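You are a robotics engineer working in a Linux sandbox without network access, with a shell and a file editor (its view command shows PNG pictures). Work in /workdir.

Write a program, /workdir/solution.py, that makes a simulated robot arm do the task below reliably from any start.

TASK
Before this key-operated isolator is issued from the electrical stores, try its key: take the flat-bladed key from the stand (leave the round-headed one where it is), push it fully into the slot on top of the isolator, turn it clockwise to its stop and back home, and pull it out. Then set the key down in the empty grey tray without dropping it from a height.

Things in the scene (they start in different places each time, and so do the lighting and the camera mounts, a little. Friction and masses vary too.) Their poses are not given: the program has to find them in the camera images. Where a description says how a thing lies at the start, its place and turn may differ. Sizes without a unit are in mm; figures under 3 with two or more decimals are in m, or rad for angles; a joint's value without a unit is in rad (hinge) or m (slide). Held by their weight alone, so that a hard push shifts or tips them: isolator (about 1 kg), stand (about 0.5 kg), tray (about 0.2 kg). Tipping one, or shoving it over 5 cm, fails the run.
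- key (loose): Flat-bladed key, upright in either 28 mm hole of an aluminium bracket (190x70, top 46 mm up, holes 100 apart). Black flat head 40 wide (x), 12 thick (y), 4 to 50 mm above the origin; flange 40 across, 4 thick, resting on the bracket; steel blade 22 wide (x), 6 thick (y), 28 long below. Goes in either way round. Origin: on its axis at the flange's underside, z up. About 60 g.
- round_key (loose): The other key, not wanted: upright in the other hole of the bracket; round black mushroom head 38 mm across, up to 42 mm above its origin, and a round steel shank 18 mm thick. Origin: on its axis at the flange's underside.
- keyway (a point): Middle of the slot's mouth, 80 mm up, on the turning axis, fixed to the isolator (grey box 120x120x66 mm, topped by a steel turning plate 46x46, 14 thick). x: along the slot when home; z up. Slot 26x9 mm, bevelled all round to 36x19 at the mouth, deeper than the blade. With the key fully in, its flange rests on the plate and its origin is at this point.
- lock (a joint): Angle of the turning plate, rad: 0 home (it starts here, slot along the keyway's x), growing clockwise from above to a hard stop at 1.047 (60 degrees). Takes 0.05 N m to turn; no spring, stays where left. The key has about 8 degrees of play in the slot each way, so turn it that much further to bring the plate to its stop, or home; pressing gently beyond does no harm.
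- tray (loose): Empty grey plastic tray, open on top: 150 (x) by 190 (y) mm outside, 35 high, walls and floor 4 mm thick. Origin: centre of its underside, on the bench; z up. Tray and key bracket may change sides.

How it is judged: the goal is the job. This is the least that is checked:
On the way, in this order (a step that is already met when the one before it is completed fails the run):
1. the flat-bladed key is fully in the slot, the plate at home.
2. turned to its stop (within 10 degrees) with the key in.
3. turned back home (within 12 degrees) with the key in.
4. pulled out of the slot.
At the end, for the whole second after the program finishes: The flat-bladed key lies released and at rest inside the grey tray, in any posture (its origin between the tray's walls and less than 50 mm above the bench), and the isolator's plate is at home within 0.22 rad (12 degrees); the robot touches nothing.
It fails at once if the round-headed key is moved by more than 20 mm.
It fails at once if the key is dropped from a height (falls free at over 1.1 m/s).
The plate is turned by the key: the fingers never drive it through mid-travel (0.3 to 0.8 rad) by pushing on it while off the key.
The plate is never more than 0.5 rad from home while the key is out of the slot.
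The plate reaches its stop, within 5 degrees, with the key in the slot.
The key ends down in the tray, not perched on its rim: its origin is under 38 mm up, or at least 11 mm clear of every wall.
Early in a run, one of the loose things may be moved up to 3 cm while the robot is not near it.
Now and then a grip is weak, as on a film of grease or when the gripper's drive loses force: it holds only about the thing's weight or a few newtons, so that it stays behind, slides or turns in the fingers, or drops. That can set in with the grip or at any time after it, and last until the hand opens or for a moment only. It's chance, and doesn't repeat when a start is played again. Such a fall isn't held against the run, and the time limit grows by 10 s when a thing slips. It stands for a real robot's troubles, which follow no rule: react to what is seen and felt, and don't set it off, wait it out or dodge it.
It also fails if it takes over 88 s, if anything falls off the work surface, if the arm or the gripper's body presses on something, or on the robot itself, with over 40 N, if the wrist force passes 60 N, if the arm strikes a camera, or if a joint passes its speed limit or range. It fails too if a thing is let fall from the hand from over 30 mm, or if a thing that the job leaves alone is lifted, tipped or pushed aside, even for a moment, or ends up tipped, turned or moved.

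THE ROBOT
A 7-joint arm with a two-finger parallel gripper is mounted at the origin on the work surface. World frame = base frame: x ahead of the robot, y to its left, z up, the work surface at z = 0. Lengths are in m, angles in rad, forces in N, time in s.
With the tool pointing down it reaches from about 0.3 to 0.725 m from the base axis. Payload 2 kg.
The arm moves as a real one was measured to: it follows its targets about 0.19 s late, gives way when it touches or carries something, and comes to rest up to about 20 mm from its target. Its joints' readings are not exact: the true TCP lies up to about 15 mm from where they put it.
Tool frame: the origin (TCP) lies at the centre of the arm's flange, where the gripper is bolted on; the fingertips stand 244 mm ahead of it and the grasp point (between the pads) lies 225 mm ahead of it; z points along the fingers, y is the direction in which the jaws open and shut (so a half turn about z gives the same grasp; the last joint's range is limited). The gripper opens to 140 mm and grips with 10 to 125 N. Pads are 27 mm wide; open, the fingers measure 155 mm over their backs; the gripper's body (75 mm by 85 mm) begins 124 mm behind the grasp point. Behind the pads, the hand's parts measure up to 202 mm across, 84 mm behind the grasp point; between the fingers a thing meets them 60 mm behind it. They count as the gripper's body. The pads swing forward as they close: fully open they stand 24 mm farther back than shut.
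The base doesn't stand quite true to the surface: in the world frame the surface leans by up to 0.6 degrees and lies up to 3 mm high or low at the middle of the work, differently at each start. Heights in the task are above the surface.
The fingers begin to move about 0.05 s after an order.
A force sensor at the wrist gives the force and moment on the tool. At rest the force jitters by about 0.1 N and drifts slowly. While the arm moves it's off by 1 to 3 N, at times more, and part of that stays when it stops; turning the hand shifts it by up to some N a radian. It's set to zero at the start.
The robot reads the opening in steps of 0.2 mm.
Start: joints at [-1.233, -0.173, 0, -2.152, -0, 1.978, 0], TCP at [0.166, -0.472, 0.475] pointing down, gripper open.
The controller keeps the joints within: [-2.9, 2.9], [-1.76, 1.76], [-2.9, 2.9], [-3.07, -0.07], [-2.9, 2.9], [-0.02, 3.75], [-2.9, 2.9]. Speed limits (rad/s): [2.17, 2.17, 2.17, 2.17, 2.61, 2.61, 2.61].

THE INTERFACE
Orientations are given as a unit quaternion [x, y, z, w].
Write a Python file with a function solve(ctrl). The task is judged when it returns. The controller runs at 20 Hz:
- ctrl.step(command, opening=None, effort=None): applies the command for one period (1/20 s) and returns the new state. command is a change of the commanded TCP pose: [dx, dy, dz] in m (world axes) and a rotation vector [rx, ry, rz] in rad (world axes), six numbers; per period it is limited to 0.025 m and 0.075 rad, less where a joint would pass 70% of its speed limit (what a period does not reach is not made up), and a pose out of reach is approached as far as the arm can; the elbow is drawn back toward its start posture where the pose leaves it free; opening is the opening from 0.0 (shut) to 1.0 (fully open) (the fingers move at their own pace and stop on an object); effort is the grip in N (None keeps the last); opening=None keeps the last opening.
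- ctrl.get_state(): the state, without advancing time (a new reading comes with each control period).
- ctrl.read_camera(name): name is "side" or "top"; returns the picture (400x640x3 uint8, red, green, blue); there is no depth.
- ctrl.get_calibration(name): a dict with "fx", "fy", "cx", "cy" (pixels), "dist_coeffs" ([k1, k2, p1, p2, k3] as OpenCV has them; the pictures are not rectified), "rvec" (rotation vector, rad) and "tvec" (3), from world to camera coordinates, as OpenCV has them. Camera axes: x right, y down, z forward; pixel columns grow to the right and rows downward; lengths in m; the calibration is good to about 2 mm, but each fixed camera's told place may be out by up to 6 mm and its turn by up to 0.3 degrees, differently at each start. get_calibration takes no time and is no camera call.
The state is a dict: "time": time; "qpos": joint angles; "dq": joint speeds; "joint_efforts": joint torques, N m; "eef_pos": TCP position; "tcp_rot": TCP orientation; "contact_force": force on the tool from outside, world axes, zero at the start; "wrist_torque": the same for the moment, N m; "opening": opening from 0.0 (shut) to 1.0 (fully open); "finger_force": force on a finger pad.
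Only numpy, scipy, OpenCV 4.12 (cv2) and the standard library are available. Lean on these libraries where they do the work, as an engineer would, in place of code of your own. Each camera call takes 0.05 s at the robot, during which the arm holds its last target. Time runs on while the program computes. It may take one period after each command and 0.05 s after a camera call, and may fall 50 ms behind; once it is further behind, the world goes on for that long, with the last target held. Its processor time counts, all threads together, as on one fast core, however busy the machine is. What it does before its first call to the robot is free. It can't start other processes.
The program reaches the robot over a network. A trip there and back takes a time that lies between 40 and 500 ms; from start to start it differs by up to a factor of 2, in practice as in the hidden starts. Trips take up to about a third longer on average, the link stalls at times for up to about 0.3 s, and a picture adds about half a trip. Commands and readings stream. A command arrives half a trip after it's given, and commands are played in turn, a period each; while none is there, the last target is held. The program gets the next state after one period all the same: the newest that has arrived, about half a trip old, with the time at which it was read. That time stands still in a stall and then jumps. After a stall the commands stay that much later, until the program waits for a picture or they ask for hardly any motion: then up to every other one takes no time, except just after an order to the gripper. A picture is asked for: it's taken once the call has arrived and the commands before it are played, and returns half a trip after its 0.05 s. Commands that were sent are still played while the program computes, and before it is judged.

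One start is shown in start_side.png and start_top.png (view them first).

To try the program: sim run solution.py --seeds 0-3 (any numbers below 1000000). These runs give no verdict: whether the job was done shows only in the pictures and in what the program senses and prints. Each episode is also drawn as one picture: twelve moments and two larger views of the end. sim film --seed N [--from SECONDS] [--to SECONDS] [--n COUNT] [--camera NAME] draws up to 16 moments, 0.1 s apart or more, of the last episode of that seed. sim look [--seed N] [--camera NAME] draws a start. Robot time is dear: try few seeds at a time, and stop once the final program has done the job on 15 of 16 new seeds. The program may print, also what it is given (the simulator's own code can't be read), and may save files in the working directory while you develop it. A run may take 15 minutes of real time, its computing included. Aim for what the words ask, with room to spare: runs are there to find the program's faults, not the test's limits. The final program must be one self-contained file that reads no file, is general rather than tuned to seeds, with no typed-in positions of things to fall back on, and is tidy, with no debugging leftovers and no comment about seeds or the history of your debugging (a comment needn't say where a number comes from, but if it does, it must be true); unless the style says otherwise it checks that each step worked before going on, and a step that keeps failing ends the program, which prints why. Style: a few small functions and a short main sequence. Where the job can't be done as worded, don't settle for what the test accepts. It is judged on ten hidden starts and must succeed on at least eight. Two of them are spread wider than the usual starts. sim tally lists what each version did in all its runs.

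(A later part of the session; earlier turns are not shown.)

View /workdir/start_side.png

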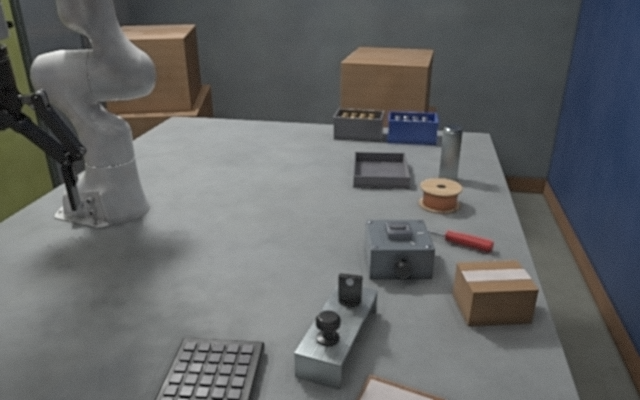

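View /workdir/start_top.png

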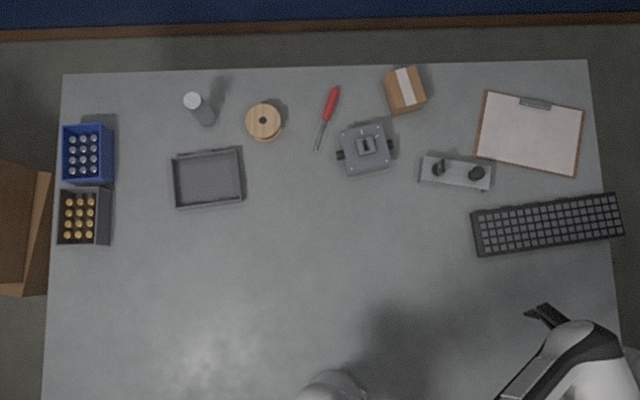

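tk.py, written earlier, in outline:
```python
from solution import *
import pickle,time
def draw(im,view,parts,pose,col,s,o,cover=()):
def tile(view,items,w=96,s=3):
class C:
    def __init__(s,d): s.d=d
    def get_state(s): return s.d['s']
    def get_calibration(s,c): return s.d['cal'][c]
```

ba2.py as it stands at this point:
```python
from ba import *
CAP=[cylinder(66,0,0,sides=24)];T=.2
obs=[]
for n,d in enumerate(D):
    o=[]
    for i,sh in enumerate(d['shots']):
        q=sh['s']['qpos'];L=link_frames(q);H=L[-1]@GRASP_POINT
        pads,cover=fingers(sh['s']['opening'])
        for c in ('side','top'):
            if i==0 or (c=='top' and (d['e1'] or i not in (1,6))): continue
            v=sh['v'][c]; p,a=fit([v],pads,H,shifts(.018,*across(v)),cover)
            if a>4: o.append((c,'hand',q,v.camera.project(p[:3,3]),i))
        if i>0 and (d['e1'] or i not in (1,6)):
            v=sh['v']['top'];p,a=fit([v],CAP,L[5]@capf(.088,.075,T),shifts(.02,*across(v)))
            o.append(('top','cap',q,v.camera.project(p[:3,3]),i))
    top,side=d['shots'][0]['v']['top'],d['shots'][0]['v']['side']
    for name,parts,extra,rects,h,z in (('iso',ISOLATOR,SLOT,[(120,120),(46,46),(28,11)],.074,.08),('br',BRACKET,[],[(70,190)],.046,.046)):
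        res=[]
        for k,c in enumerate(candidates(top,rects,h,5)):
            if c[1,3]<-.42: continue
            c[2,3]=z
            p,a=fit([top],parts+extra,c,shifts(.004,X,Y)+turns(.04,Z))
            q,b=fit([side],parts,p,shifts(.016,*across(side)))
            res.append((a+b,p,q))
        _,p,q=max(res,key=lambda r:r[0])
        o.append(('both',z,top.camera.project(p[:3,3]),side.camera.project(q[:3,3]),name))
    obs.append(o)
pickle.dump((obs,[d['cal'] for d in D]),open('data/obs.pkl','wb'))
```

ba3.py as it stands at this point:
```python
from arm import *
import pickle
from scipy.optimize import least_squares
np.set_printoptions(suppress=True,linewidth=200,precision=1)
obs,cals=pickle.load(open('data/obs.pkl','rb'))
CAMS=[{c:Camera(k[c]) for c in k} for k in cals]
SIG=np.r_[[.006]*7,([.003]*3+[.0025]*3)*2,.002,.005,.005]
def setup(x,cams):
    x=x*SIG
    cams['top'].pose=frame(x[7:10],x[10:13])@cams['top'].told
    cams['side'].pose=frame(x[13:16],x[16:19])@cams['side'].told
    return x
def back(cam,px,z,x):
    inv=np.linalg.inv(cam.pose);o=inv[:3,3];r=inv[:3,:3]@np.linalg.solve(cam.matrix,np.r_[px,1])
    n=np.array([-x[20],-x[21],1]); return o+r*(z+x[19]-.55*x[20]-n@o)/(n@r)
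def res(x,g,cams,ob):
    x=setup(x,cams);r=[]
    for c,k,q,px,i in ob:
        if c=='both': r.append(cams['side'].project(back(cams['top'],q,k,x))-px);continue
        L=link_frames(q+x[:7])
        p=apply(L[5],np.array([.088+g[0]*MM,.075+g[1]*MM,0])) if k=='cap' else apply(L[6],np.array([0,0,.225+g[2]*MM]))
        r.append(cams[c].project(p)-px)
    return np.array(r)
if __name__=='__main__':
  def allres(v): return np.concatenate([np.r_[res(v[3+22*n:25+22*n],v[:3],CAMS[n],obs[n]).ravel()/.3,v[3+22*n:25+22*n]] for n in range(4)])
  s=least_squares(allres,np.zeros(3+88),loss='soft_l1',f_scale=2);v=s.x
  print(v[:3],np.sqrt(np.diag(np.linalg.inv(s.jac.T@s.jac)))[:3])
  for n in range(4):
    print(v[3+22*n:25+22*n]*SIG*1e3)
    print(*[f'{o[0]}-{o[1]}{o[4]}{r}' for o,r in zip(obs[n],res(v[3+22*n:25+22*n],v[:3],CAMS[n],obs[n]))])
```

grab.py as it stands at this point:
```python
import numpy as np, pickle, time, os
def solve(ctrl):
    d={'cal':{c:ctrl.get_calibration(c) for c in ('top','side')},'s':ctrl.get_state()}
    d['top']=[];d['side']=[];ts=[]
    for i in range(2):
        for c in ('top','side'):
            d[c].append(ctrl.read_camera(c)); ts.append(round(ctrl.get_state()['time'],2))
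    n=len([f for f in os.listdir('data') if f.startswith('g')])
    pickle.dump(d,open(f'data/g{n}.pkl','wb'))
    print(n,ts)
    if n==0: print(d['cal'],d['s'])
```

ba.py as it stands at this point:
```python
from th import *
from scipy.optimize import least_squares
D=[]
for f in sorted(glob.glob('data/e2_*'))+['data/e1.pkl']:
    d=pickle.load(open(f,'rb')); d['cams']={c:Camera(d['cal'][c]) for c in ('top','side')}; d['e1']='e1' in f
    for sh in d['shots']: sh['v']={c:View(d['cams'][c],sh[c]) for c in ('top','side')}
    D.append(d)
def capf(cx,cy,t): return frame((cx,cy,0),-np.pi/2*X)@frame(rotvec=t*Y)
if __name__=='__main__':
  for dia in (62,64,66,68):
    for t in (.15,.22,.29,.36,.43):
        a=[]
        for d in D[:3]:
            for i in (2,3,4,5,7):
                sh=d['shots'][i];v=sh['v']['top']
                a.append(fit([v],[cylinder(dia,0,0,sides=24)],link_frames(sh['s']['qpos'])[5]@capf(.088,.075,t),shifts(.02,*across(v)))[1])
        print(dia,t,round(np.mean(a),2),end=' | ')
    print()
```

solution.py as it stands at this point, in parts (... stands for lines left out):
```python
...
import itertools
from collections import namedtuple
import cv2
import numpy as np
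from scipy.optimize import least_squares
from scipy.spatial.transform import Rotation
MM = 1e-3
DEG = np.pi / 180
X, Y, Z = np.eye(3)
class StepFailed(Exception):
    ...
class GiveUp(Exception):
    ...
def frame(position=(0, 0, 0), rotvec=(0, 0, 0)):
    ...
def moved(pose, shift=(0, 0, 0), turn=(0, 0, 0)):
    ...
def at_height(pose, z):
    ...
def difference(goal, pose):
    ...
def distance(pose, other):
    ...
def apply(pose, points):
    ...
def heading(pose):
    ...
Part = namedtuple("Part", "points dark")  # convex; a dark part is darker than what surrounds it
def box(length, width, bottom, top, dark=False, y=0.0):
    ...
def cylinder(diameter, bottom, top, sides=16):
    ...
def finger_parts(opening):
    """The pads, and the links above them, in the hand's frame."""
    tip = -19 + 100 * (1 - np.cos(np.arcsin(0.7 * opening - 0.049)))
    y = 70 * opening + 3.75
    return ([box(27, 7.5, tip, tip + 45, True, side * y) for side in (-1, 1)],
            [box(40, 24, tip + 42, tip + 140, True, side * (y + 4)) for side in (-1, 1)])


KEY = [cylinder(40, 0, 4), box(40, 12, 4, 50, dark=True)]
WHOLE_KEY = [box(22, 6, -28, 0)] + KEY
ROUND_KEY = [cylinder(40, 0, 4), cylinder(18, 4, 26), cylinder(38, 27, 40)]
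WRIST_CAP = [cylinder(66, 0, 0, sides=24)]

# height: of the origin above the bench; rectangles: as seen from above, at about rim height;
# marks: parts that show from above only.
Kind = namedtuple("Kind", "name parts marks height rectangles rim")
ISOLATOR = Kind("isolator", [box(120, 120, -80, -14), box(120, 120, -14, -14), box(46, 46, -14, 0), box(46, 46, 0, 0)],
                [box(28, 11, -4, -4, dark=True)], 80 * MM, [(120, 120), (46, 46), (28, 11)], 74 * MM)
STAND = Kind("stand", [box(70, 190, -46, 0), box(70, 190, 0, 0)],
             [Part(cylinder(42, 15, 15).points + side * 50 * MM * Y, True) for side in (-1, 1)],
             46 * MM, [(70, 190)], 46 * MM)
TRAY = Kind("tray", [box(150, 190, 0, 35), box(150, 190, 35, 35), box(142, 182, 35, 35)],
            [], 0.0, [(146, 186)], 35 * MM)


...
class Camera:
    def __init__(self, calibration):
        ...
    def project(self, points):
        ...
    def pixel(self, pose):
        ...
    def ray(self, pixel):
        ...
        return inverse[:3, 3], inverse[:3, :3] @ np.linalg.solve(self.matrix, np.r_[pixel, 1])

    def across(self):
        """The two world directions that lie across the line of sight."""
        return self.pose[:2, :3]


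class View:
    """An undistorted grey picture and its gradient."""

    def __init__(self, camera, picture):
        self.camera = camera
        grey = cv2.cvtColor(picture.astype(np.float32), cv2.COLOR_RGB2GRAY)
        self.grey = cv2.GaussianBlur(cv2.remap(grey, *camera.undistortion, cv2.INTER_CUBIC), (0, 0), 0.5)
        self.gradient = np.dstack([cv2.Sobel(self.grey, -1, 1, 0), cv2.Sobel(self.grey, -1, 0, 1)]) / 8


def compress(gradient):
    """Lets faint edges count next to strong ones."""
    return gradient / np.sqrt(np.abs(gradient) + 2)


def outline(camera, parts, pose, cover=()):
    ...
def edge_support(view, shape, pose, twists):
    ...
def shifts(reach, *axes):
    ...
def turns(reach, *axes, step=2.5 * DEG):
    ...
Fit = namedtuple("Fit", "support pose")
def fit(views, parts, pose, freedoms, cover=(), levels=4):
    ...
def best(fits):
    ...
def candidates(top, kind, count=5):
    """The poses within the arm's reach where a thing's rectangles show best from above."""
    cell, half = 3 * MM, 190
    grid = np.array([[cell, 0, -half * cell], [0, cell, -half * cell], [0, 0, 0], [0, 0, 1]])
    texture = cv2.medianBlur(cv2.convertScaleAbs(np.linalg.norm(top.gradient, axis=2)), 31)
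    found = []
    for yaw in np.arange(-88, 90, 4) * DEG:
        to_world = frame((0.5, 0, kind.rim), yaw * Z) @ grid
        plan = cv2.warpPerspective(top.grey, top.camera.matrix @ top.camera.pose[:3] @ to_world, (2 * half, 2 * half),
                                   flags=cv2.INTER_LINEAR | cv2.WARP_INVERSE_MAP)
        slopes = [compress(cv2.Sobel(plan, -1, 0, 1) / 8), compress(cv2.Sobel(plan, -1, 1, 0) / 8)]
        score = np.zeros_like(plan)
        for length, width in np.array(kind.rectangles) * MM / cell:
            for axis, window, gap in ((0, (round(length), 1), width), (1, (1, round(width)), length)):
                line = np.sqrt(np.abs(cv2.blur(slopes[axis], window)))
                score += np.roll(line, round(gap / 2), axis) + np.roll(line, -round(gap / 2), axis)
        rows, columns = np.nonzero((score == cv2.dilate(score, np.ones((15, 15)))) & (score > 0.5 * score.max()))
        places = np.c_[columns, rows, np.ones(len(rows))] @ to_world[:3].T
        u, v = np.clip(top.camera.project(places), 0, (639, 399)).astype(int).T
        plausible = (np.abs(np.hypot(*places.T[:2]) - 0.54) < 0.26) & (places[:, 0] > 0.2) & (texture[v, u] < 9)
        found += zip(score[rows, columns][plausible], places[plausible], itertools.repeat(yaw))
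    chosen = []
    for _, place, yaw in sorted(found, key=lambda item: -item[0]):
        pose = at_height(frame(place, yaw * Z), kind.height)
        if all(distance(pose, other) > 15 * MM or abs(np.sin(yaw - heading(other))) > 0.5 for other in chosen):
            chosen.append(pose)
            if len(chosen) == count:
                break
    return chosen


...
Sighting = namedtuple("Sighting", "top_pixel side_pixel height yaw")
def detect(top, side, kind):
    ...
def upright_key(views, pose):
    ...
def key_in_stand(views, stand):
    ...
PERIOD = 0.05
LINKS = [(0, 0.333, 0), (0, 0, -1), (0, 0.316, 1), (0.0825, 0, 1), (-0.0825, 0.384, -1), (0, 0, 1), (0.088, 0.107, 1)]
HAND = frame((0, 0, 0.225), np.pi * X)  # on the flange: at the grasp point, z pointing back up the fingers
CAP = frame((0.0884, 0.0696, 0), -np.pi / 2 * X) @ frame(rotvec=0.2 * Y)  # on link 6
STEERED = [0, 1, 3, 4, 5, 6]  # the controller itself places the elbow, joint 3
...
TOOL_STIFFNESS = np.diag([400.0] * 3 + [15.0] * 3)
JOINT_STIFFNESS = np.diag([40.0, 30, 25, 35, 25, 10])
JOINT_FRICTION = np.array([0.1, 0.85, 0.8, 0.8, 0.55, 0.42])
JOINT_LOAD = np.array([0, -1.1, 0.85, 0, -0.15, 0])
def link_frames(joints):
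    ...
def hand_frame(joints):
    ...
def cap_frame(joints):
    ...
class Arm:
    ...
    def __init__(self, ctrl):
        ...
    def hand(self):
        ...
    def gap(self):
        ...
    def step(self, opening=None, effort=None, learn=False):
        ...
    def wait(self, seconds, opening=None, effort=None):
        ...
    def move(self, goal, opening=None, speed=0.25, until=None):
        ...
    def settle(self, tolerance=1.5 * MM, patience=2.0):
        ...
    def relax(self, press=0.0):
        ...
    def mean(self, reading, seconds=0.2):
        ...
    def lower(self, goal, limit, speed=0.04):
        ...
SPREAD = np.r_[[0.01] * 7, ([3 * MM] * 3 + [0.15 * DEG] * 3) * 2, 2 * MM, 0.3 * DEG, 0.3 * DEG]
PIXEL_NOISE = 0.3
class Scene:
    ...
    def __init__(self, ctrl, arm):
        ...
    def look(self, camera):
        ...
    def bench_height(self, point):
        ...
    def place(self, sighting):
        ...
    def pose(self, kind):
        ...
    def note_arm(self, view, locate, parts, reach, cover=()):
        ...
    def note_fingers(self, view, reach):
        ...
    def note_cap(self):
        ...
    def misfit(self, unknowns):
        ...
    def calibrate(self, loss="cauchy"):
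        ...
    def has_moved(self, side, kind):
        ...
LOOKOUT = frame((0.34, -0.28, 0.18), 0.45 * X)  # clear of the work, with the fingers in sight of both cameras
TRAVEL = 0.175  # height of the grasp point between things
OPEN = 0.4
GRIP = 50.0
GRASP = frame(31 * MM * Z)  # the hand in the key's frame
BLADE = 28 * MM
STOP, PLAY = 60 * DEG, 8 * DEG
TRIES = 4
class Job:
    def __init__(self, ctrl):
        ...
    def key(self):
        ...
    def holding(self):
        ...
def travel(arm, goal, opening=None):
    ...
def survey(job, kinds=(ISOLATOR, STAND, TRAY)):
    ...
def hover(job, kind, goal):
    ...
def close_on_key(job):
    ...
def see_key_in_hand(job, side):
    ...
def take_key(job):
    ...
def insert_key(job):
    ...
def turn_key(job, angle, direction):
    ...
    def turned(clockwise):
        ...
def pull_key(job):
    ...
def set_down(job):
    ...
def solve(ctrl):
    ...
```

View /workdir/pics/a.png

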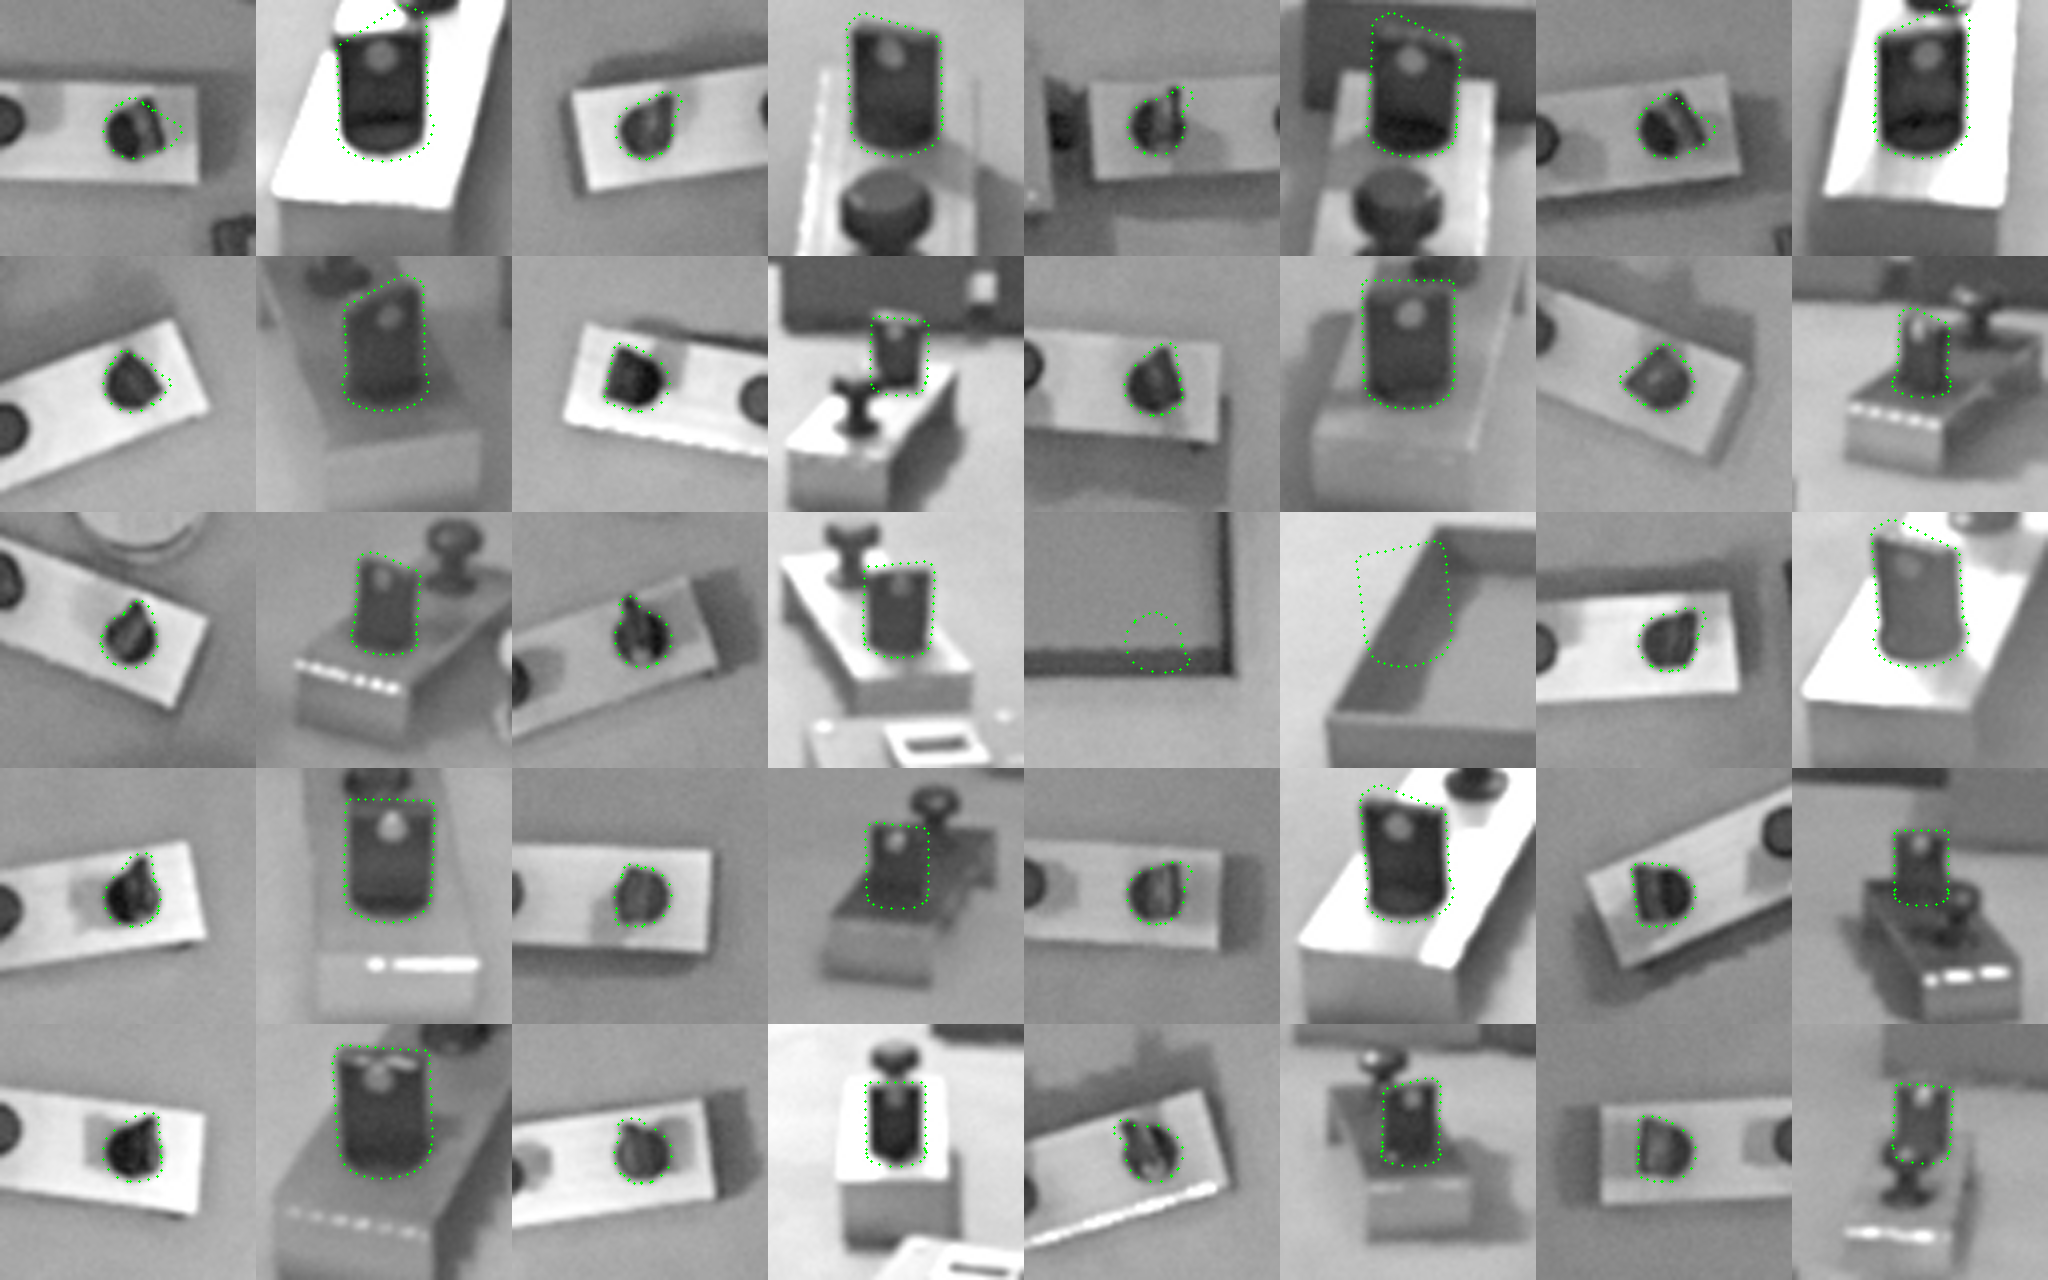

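```bash
cd /workdir; python3 - <<'E'
s=open('solution.py').read()
s=s.replace('''        rows, columns = np.nonzero((score ==''','''        if kind is STAND:
            spots = cv2.GaussianBlur(plan, (0, 0), 9) / (cv2.GaussianBlur(plan, (0, 0), 3) + 10)
            gap = round(50 * MM / cell)
            score += 6 * np.clip(np.minimum(np.roll(spots, gap, 0), np.roll(spots, -gap, 0)) - 1, 0, 0.5)
        rows, columns = np.nonzero((score ==''').replace('texture[v, u] < 9','texture[v, u] < 10')
open('solution.py','w').write(s)
E
cat > tk2.py <<'E'
from tk import *
import solution as S
J=[]
for n in range(20):
    d=pickle.load(open(f'data/g{n}.pkl','rb')); job=Job(C(d)); sc=job.scene
    V=[sc.look(sc.top),sc.look(sc.side)]
    for k in (ISOLATOR,STAND): sc.things[k.name]=detect(*V,k)
    sc.calibrate('soft_l1')
    f=key_in_stand(V,sc.pose(STAND)); J.append((V,f.pose,sc.pose(STAND)))
def run(name,K):
    S.KEY=K
    r=np.array([[ (lambda f:(f.support,heading(f.pose)/DEG))(upright_key(v,p)) for v in (V,V[:1],V[1:])] for V,p,st in J])
    print(name,r[:,:,0].mean(0).round(2),'rms top-side',np.sqrt(np.mean((r[:,1,1]-r[:,2,1])**2)).round(1),(r[:,0,1]-[heading(j[2])/DEG for j in J]).round().astype(int))
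for w,t,h,fl in ((40,12,50,40),(39,10,49,39),(38,10,48,38),(38,8,48,38),(37,8,47,38),(38,6,47,38),(38,10,46,38),(36,10,48,36)):
    run((w,t,h,fl),[cylinder(fl,0,4),box(w,t,4,h,True)])
    run((w,t,h,fl,'top'),[cylinder(fl,0,4),box(w,t,4,h,True),box(w,t,h,h)])
for f,nk,hd,a,b in ((40,18,38,27,40),(38,16,37,27,40),(36,16,37,27,40),(34,16,37,27,40),(36,14,36,27,40),(36,16,36,25,40),(36,16,36,29,40),(36,16,36,27,38),(36,16,36,27,42)):
    R=[cylinder(f,0,4),cylinder(nk,4,a),cylinder(hd,a,b)]
    print((f,nk,hd,a,b),np.mean([fit(V,R,frame(2*st[:3,3]-p[:3,3]),shifts(.006,X,Y)).support for V,p,st in J]).round(2))
E
OMP_NUM_THREADS=1 OPENBLAS_NUM_THREADS=1 python3 tk2.py
```

```text
(40, 12, 50, 40) [4.17 4.97 3.96] rms top-side 33.3 [ 58 -32 -38  47  33   2  13 -29 -22   1  -4 -30  -2  -6 -21 -15   9   0
  28  -2]
(40, 12, 50, 40, 'top') [3.66 4.38 3.46] rms top-side 30.9 [ 10 -20  -3  21  25  -4  17 -24 -20  12  49 -25  -2  -7 -11 -15   6   0
 -10  -2]
(39, 10, 49, 39) [4.5  5.23 4.18] rms top-side 26.3 [ 10 -27 -28   8  27  -2  13 -26 -15  -1  -4 -23  -3  -9 -12 -13   5   0
  25  -3]
(39, 10, 49, 39, 'top') [3.97 4.62 3.71] rms top-side 20.9 [ 14 -19  -2  11  26  -3  18 -23 -17   1  24 -22   0  -9  -4 -13   6   0
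  -7  -7]
(38, 10, 48, 38) [4.66 5.33 4.32] rms top-side 25.5 [ 15 -26 -10  14  26  -5  17 -24 -15   1 -31 -23   3  -9 -10 -15   1   2
  23  -4]
(38, 10, 48, 38, 'top') [4.08 4.69 3.88] rms top-side 15.1 [ 15 -15  -3  16  25  -3  18 -23 -18   1  24 -20   2  -8  -3 -16   9  -2
  -9  -7]
(38, 8, 48, 38) [4.71 5.37 4.37] rms top-side 11.5 [ 15 -25 -13  20  23  -2  15 -22 -12  -2 -29 -18   0 -11  -6 -16  -1   2
  20  -3]
(38, 8, 48, 38, 'top') [4.14 4.7  4.03] rms top-side 19.7 [ 14 -16  -3  19  23  -1  16 -21 -17  -1  44 -18   0  -6   0 -16   6   0
  -7  -5]
(37, 8, 47, 38) [4.75 5.39 4.42] rms top-side 15.8 [ 13 -23 -12  18  22  -4  15 -20 -10  -4 -11 -17   7 -10  -3 -16  -7   0
  17  -3]
(37, 8, 47, 38, 'top') [4.15 4.71 4.07] rms top-side 19.0 [ 15 -16  -4  18  22  -3  17 -19 -15  -3  83 -15   3  -6   2 -16   9   0
  -7  -5]
(38, 6, 47, 38) [4.72 5.35 4.41] rms top-side 19.2 [ 15 -25 -18  20  22  -4  10 -19  -9  -4 -31 -16  -4  -9  -5 -12  -6   4
  18  -1]
(38, 6, 47, 38, 'top') [4.12 4.64 4.11] rms top-side 17.4 [ 13 -19  -5  20  20  -3  18 -19 -15  -3  83 -16  -1  -6   2 -14   7  -2
  -1  -3]
(38, 10, 46, 38) [4.69 5.35 4.39] rms top-side 27.1 [ 15 -27 -15  18  25  -6  12 -23 -15  -1 -31 -22   5 -12 -10 -16 -13   0
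  22  -3]
(38, 10, 46, 38, 'top') [4.07 4.68 3.89] rms top-side 20.8 [ 13 -15  -3  18  23  -5  16 -21 -18 -25  58 -18   1 -11  -1 -15   5  -1
  -7  -6]
(36, 10, 48, 36) [4.74 5.35 4.42] rms top-side 20.0 [ 15 -15  -3  15  24  -3  19 -22 -15   1 -16 -18   8  -6   0 -13   9   1
  21  -3]
(36, 10, 48, 36, 'top') [4.15 4.71 3.98] rms top-side 15.4 [ 16 -14   0  16  23  -3  19 -20 -18   1  24 -18   6  -7   2 -15  10  -4
 -10  -6]
(40, 18, 38, 27, 40) 3.88
(38, 16, 37, 27, 40) 4.18
(36, 16, 37, 27, 40) 4.32
(34, 16, 37, 27, 40) 4.39
(36, 14, 36, 27, 40) 4.37
(36, 16, 36, 25, 40) 4.3
(36, 16, 36, 29, 40) 4.41
(36, 16, 36, 27, 38) 4.44
(36, 16, 36, 27, 42) 4.28
```

```bash
cd /workdir; python3 - <<'E'
s=open('tk2.py').read()
s=s.replace("J=[]","""import sys
G=float(sys.argv[1])
def init(self,camera,picture):
    self.camera=camera
    grey = cv2.cvtColor(picture.astype(np.float32), cv2.COLOR_RGB2GRAY)
    grey=cv2.remap(grey, *camera.undistortion, cv2.INTER_CUBIC).clip(0)
    self.grey = cv2.GaussianBlur(grey, (0, 0), 0.5)
    light=cv2.GaussianBlur(grey**G,(0,0),.5); gain=G*(cv2.GaussianBlur(grey,(0,0),4)+5)**(G-1)
    self.gradient = np.dstack([cv2.Sobel(light, -1, 1, 0)/gain, cv2.Sobel(light, -1, 0, 1)/gain]) / 8
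View.__init__=init
J=[]""").replace("((40,12,50,40),(39,10,49,39),(38,10,48,38),(38,8,48,38),(37,8,47,38),(38,6,47,38),(38,10,46,38),(36,10,48,36))","((40,12,50,40),(39,10,49,39),(38,10,48,38),(37,9,48,37))")
s=s[:s.index('for f,nk')]
open('tk3.py','w').write(s)
E
export OMP_NUM_THREADS=1 OPENBLAS_NUM_THREADS=1;  python3 tk3.py 2.2 | tr -d '\n' | sed 's/\](/]\n(/g'; echo; python3 -c "
import pickle,numpy as np
d=pickle.load(open('data/e1.pkl','rb'));im=d['shots'][1]['side'].mean(2);print(im[255:262,220:245].mean(0).round()); print(im[255:275,232:238].mean(1).round())"
```

```text
(40, 12, 50, 40) [4.18 4.86 3.96] rms top-side 31.4 [ 55 -26 -36  44  33   3  15 -28 -20   2   6 -28  -2  -6 -17 -12   9   0  29  -2]
(40, 12, 50, 40, 'top') [3.64 4.22 3.48] rms top-side 23.4 [ 15 -20  -2  21  26   0  18 -26 -20   8   8 -25  -2  -7 -11 -15   6   0 -10  -3]
(39, 10, 49, 39) [4.45 5.02 4.17] rms top-side 17.6 [ 10 -25  -2  11  27   0  16 -24 -14   1   5 -22  -3  -8 -10 -12   6   2  24  -3]
(39, 10, 49, 39, 'top') [3.89 4.36 3.75] rms top-side 21.3 [ 17 -16  -2  13  25  -3  19 -23 -17   1   5 -20   0  -6  -5 -14   6  -1  -8  -7]
(38, 10, 48, 38) [4.55 5.04 4.31] rms top-side 12.7 [ 15 -23 -11  14  26  -1  15 -23 -14  -1   6 -21   5  -8  -5 -15   7   1  21  -5]
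(38, 10, 48, 38, 'top') [3.95 4.37 3.87] rms top-side 15.0 [ 14 -15  -3  16  24  -1  18 -21 -17  -6   6 -20   6  -7  -1 -13   8  -2  -8  -7]
(37, 9, 48, 37) [4.56 5.   4.34] rms top-side 8.8 [ 15 -14 -11  14  24   0  18 -22 -10   0   5 -17   6  -3  -1 -14   4   3  21  -3]
(37, 9, 48, 37, 'top') [3.98 4.35 3.93] rms top-side 14.4 [ 17 -15  -5  16  23  -1  18 -19 -16  -1   5 -16   7  -6   1 -14  10  -5  -7  -5]
[183. 184. 183. 187. 188. 178. 141.  81.  32.  26.  29.  31.  32.  30.
  31.  25.  29.  27.  27.  25.  21.  25.  54. 101. 149.]
[ 28.  28.  28.  30.  30.  29.  29.  26.  22.  24.  20.  15.  27.  70.
 133. 178. 198. 197. 196. 196.]
```

```bash
cd /workdir; python3 - <<'E'
s=open('solution.py').read()
a=s.index('class View:');b=s.index('def compress')
s=s[:a]+'''class View:
    """An undistorted grey picture, and its gradient in linear light scaled to the local brightness."""

    def __init__(self, camera, picture):
        self.camera = camera
        grey = cv2.cvtColor(picture.astype(np.float32), cv2.COLOR_RGB2GRAY)
        self.grey = cv2.GaussianBlur(cv2.remap(grey, *camera.undistortion, cv2.INTER_CUBIC), (0, 0), 0.5)
        light, scale = self.grey ** 2, 16 * (cv2.GaussianBlur(self.grey, (0, 0), 4) + 5)
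        self.gradient = np.dstack([cv2.Sobel(light, -1, 1, 0) / scale, cv2.Sobel(light, -1, 0, 1) / scale])


'''+s[b:]
s=s.replace('''KEY = [cylinder(40, 0, 4), box(40, 12, 4, 50, dark=True)]''','''# The keys' silhouettes show a little smaller than their nominal sizes.
KEY = [cylinder(37, 0, 4), box(37, 9, 4, 48, dark=True), box(37, 9, 48, 48)]''').replace('[cylinder(40, 0, 4), cylinder(18, 4, 26), cylinder(38, 27, 40)]','[cylinder(35, 0, 4), cylinder(15, 4, 28), cylinder(36, 28, 39), cylinder(36, 39, 39)._replace(dark=False)]').replace("[cylinder(35, 0, 4), cylinder(15, 4, 28), cylinder(36, 28, 39), cylinder(36, 39, 39)._replace(dark=False)]","[cylinder(35, 0, 4), cylinder(15, 4, 28), cylinder(36, 28, 39)]").replace("WHOLE_KEY = [box(22, 6, -28, 0)] + KEY","WHOLE_KEY = [box(22, 6, -28, 0)] + KEY[:2]").replace('cylinder(42, 15, 15)','cylinder(40, 15, 15)')
open('solution.py','w').write(s)
v=open('vis.py').read()
a=v.index('class View:');b=v.index('def compress')
open('vis.py','w').write(v[:a]+s[s.index('class View:'):s.index('def compress')]+v[b:])
E
export OMP_NUM_THREADS=1 OPENBLAS_NUM_THREADS=1; python3 tk.py; python3 ba2.py; python3 ba3.py | cut -c1-420
```

```text
0 [[0.47, 0.06], [0.55, -0.29], [0.65, 0.22]] [5, 4, 1] 13 [5.5 3.1] [4.6 5.8] margin 3.6 14 [  1.3 -51.5] [False, False, False] 1.01 1.05
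1 [[0.63, -0.05], [0.55, -0.34], [0.5, 0.26]] [6, 4, 1] 12 [3.1 4.4] [4.9 3.9] margin 2.2 -4 [ 0.5 49.7] [False, False, False] 0.98 1.02
2 [[0.61, -0.11], [0.62, -0.31], [0.45, 0.25]] [5, 3, 1] 11 [2.7 3.4] [4.5 3. ] margin 2.2 0 [ 0.6 47.5] [False, False, False] 0.97 1.01
3 [[0.56, 0.05], [0.55, -0.27], [0.61, 0.25]] [5, 3, 1] 14 [4.9 2.6] [3.9 4.7] margin 3.1 24 [ -0.1 -51.2] [False, False, False] 0.99 1.03
4 [[0.7, -0.04], [0.56, -0.16], [0.47, 0.2]] [4, 3, 1] 14 [3.8 2.6] [3.5 4.4] margin 2.0 43 [  0.2 -48.7] [False, False, False] 0.97 1.01
5 [[0.68, -0.0], [0.54, 0.34], [0.45, -0.14]] [4, 7, 1] 13 [2.9 4.7] [5.2 4. ] margin 3.0 -12 [-0.9 49.3] [False, False, False] 0.9 0.93
6 [[0.58, 0.02], [0.58, -0.21], [0.46, 0.3]] [6, 3, 1] 13 [3.5 2.2] [3.  3.3] margin 1.6 14 [ -0.5 -50. ] [False, False, False] 0.92 0.96
7 [[0.5, 0.06], [0.65, 0.37], [0.42, -0.23]] [4, 3, 1] 12 [3.4 2.3] [2.9 3.3] margin 1.5 -40 [  0.9 -48.8] [False, False, False] 0.96 1.0
8 [[0.48, 0.06], [0.67, 0.17], [0.48, -0.21]] [4, 4, 1] 19 [4.  2.8] [3.5 4.5] margin 2.2 -37 [ -1.2 -49.6] [False, False, False] 0.92 0.96
9 [[0.66, -0.05], [0.61, 0.19], [0.5, -0.25]] [5, 3, 1] 13 [4.  2.5] [3.4 4.5] margin 2.6 19 [  0.3 -50.6] [False, False, False] 0.92 0.96
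10 [[0.51, 0.04], [0.41, -0.18], [0.45, -0.17]] [4, 1, 1] 15 [0.9 0.7] [ 0.3 -0. ] margin 0.2 -84 [-11.8  42.4] [False, False, False] 0.95 1.0
11 [[0.51, -0.08], [0.43, -0.26], [0.54, 0.22]] [4, 4, 1] 12 [5.1 3.3] [4.6 5.3] margin 2.5 -16 [  0.8 -49.8] [False, False, False] 0.97 1.01
12 [[0.56, 0.08], [0.62, -0.15], [0.51, 0.36]] [5, 5, 1] 15 [3.6 2.9] [3.4 4.1] margin 1.3 17 [  0.5 -49.8] [False, False, False] 0.92 0.96
13 [[0.69, 0.08], [0.43, 0.28], [0.49, -0.16]] [5, 3, 1] 13 [3.  2.5] [2.8 3.9] margin 1.5 -10 [  0.7 -49. ] [False, False, False] 0.9 0.93
14 [[0.66, 0.04], [0.47, -0.22], [0.59, 0.38]] [4, 4, 1] 10 [4.9 3.1] [4.  5.4] margin 3.2 -3 [ -0.5 -50. ] [False, False, False] 0.92 0.96
15 [[0.64, 0.12], [0.45, 0.35], [0.46, -0.22]] [6, 4, 1] 15 [2.9 3.3] [3.9 3. ] margin 1.4 9 [ 0.3 51.8] [False, False, False] 0.91 0.95
16 [[0.67, -0.03], [0.5, -0.22], [0.63, 0.32]] [5, 4, 1] 14 [3.9 3.2] [3.4 4.6] margin 1.9 2 [  1.8 -50. ] [False, False, False] 0.95 0.99
17 [[0.55, -0.01], [0.45, 0.3], [0.59, -0.29]] [3, 5, 1] 11 [5.3 3.7] [4.3 4.7] margin 2.1 6 [  0.7 -49.1] [False, False, False] 0.92 0.96
18 [[0.48, -0.05], [0.54, 0.32], [0.42, -0.27]] [4, 4, 1] 14 [3.4 2.2] [2.6 3.3] margin 2.0 8 [  1.6 -45.5] [False, False, False] 0.94 0.98
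19 [[0.44, 0.03], [0.5, 0.29], [0.55, -0.26]] [4, 4, 1] 13 [2.5 2.9] [3.9 2.3] margin 1.9 -2 [-1.5 49.6] [False, False, False] 0.93 0.96
[ 0.6 -5.  -0.1] [1.1 2.1 1.1]
[-1.5  6.3  7.2 -4.7 16.7 -2.1  0.  -2.2  3.6  4.7 -0.4 -3.3  0.2 -0.5  2.  -0.1 -1.4 -1.1  4.3 -2.3 -1.5 -1. ]
side-hand1[0.  0.2] top-hand1[-0.1 -0.6] side-hand2[-0.3  0. ] top-cap2[-0.   0.1] side-hand3[-0.1 -0.1] top-cap3[-0.  -0.1] side-hand4[-0.1 -0.2] top-cap4[-0.1 -0. ] side-hand5[-0. -0.] top-cap5[ 0.1 -0. ] side-hand6[0.5 0.2] top-hand6[0.1 0.1] top-cap7[-0.1  0. ] both-0.08iso[-0.2 -0.1] both-0.046br[ 0.7 -0. ]
[-0.1  7.1  8.6 -1.1 10.  -8.7 -0.   1.8 -0.3 -1.4 -1.3  2.5  2.1  2.7 -0.3  5.  -4.2  0.1  1.1 -1.3 -0.5  1. ]
side-hand1[-0.   0.2] top-hand1[-0.1  0.1] side-hand2[-0.2  0.1] top-cap2[-0.1 -0. ] side-hand3[0.3 0.1] top-cap3[-0.1 -0.1] side-hand4[ 0.  -0.4] top-cap4[0.1 0.2] side-hand5[ 0. -0.] top-cap5[0.2 0.1] top-hand6[0.2 0.1] top-cap7[-0.2 -0.2] both-0.08iso[ 0.1 -0.1] both-0.046br[-0.3  0. ]
[ 0.5  9.   7.4 -0.  13.2 -6.8 -0.   1.7 -0.4 -2.2  0.8 -2.   2.6  3.6 -0.6  2.4 -0.9  0.1  1.2  0.3  0.3  9.8]
side-hand1[-0.1  0.2] top-hand1[-0.  -0.1] side-hand2[-0.1  0. ] top-cap2[0.1 0.1] top-cap3[-0.2 -0.2] side-hand4[ 0.  -0.3] top-cap4[-0.2  0.1] side-hand5[ 0.1 -0. ] top-cap5[0.  0.1] top-hand6[0.2 0.1] top-cap7[ 0.1 -0.2] both-0.08iso[0.1 0.2] both-0.046br[-0.  -0.1]
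[ 0.6  9.5  4.3 -4.8 14.6 -4.8  0.  -0.6 -0.4 -2.2  1.1  0.5  3.2  0.7  0.3  1.7 -0.7 -2.   0.   0.7 -1.6  8.7]
side-hand1[-0.  -0.2] top-cap1[-0.1 -0.1] side-hand2[-0.1  0.1] top-cap2[ 0.  -0.1] side-hand3[-0.1  0.3] top-cap3[-0.  0.] side-hand4[ 0.  -0.1] top-cap4[ 0.1 -0. ] top-cap5[-0.1 -0. ] side-hand6[ 0.  -0.1] top-cap6[0.2 0.1] side-hand7[ 0.1 -0.1] top-cap7[0.1 0.1] top-cap8[-0.1 -0. ] both-0.08iso[0.1 0.2] both-0.046br[ 0.  -0.1]
```

```bash
cd /workdir; cat > t10.py <<'E'
from tk import *
for n in range(20):
    d=pickle.load(open(f'data/g{n}.pkl','rb')); job=Job(C(d)); sc=job.scene
    V=[sc.look(sc.top),sc.look(sc.side)];top,side=V
    calm=cv2.blur((np.linalg.norm(top.gradient,axis=2)<3).astype(np.float32),(41,41))
    print(n,[round(float(calm[int(s.top_pixel[1]),int(s.top_pixel[0])]),2) for s in [detect(*V,k) for k in (ISOLATOR,STAND)]],calm[230,520:560:10].round(2))
    if n==10:
        cv2.imwrite('pics/a.png',cv2.resize(np.hstack([d['top'][0][80:280,120:440],d['side'][0][80:280,200:520]])[...,::-1],None,fx=3,fy=3))
        for g in candidates(top,STAND,12):
            a=fit([top], STAND.parts + STAND.marks, g, shifts(4 * MM, X, Y) + turns(2.5 * DEG, Z))
            b=fit([side], STAND.parts, a.pose, shifts(20 * MM, *side.camera.across()))
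            print(g[:2,3].round(2),round(heading(g)/DEG),a.support,b.support)
E
python3 t10.py
```

View /workdir/pics/a.png

```text
0 [0.5, 0.44] [0.09 0.08 0.07 0.07]
1 [0.49, 0.42] [0.1  0.1  0.09 0.09]
2 [0.55, 0.58] [0.1  0.11 0.1  0.11]
3 [0.48, 0.46] [0.1 0.1 0.1 0.1]
4 [0.51, 0.5] [0.09 0.08 0.07 0.06]
5 [0.55, 0.34] [0.07 0.07 0.08 0.1 ]
6 [0.54, 0.55] [0.14 0.13 0.11 0.1 ]
7 [0.55, 0.53] [0.12 0.11 0.1  0.1 ]
8 [0.5, 0.38] [0.09 0.08 0.07 0.06]
9 [0.55, 0.5] [0.13 0.11 0.1  0.09]
10 [0.51, 0.79] [0.08 0.1  0.13 0.16]
[0.57 0.33] -20 2.843205420257269 1.9935869715836807
[ 0.41 -0.17] 0 2.1621858110186483 2.8155774456729237
[ 0.5  -0.17] 0 1.8800716060308011 1.5209445110531263
[ 0.43 -0.17] -4 1.9608425539593832 2.793804442893858
[ 0.41 -0.36] 4 1.3483168645912196 1.3373874943547488
[ 0.39 -0.36] 0 1.3796184438478194 1.1014932615386466
[ 0.45 -0.42] -80 1.7875762329724825 1.1609939915743652
[ 0.22 -0.63] 16 0.3602512491339509 0.079338286298408
[ 0.44 -0.36] 4 1.1725813364849391 1.2276861664482863
[ 0.46 -0.17] -4 1.1441711990708576 1.7773162099757265
[ 0.39 -0.43] -80 1.6566277373792793 1.1375901733492724
[ 0.33 -0.59] -84 1.091945008747658 0.49491073915768075
11 [0.53, 0.45] [0.09 0.1  0.1  0.11]
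12 [0.49, 0.41] [0.06 0.06 0.06 0.06]
13 [0.52, 0.48] [0.11 0.1  0.1  0.11]
14 [0.55, 0.52] [0.11 0.13 0.16 0.2 ]
15 [0.48, 0.42] [0.1  0.09 0.09 0.08]
16 [0.55, 0.48] [0.11 0.1  0.09 0.09]
17 [0.54, 0.44] [0.09 0.08 0.09 0.09]
18 [0.51, 0.43] [0.09 0.12 0.16 0.18]
19 [0.53, 0.52] [0.07 0.07 0.07 0.08]
```

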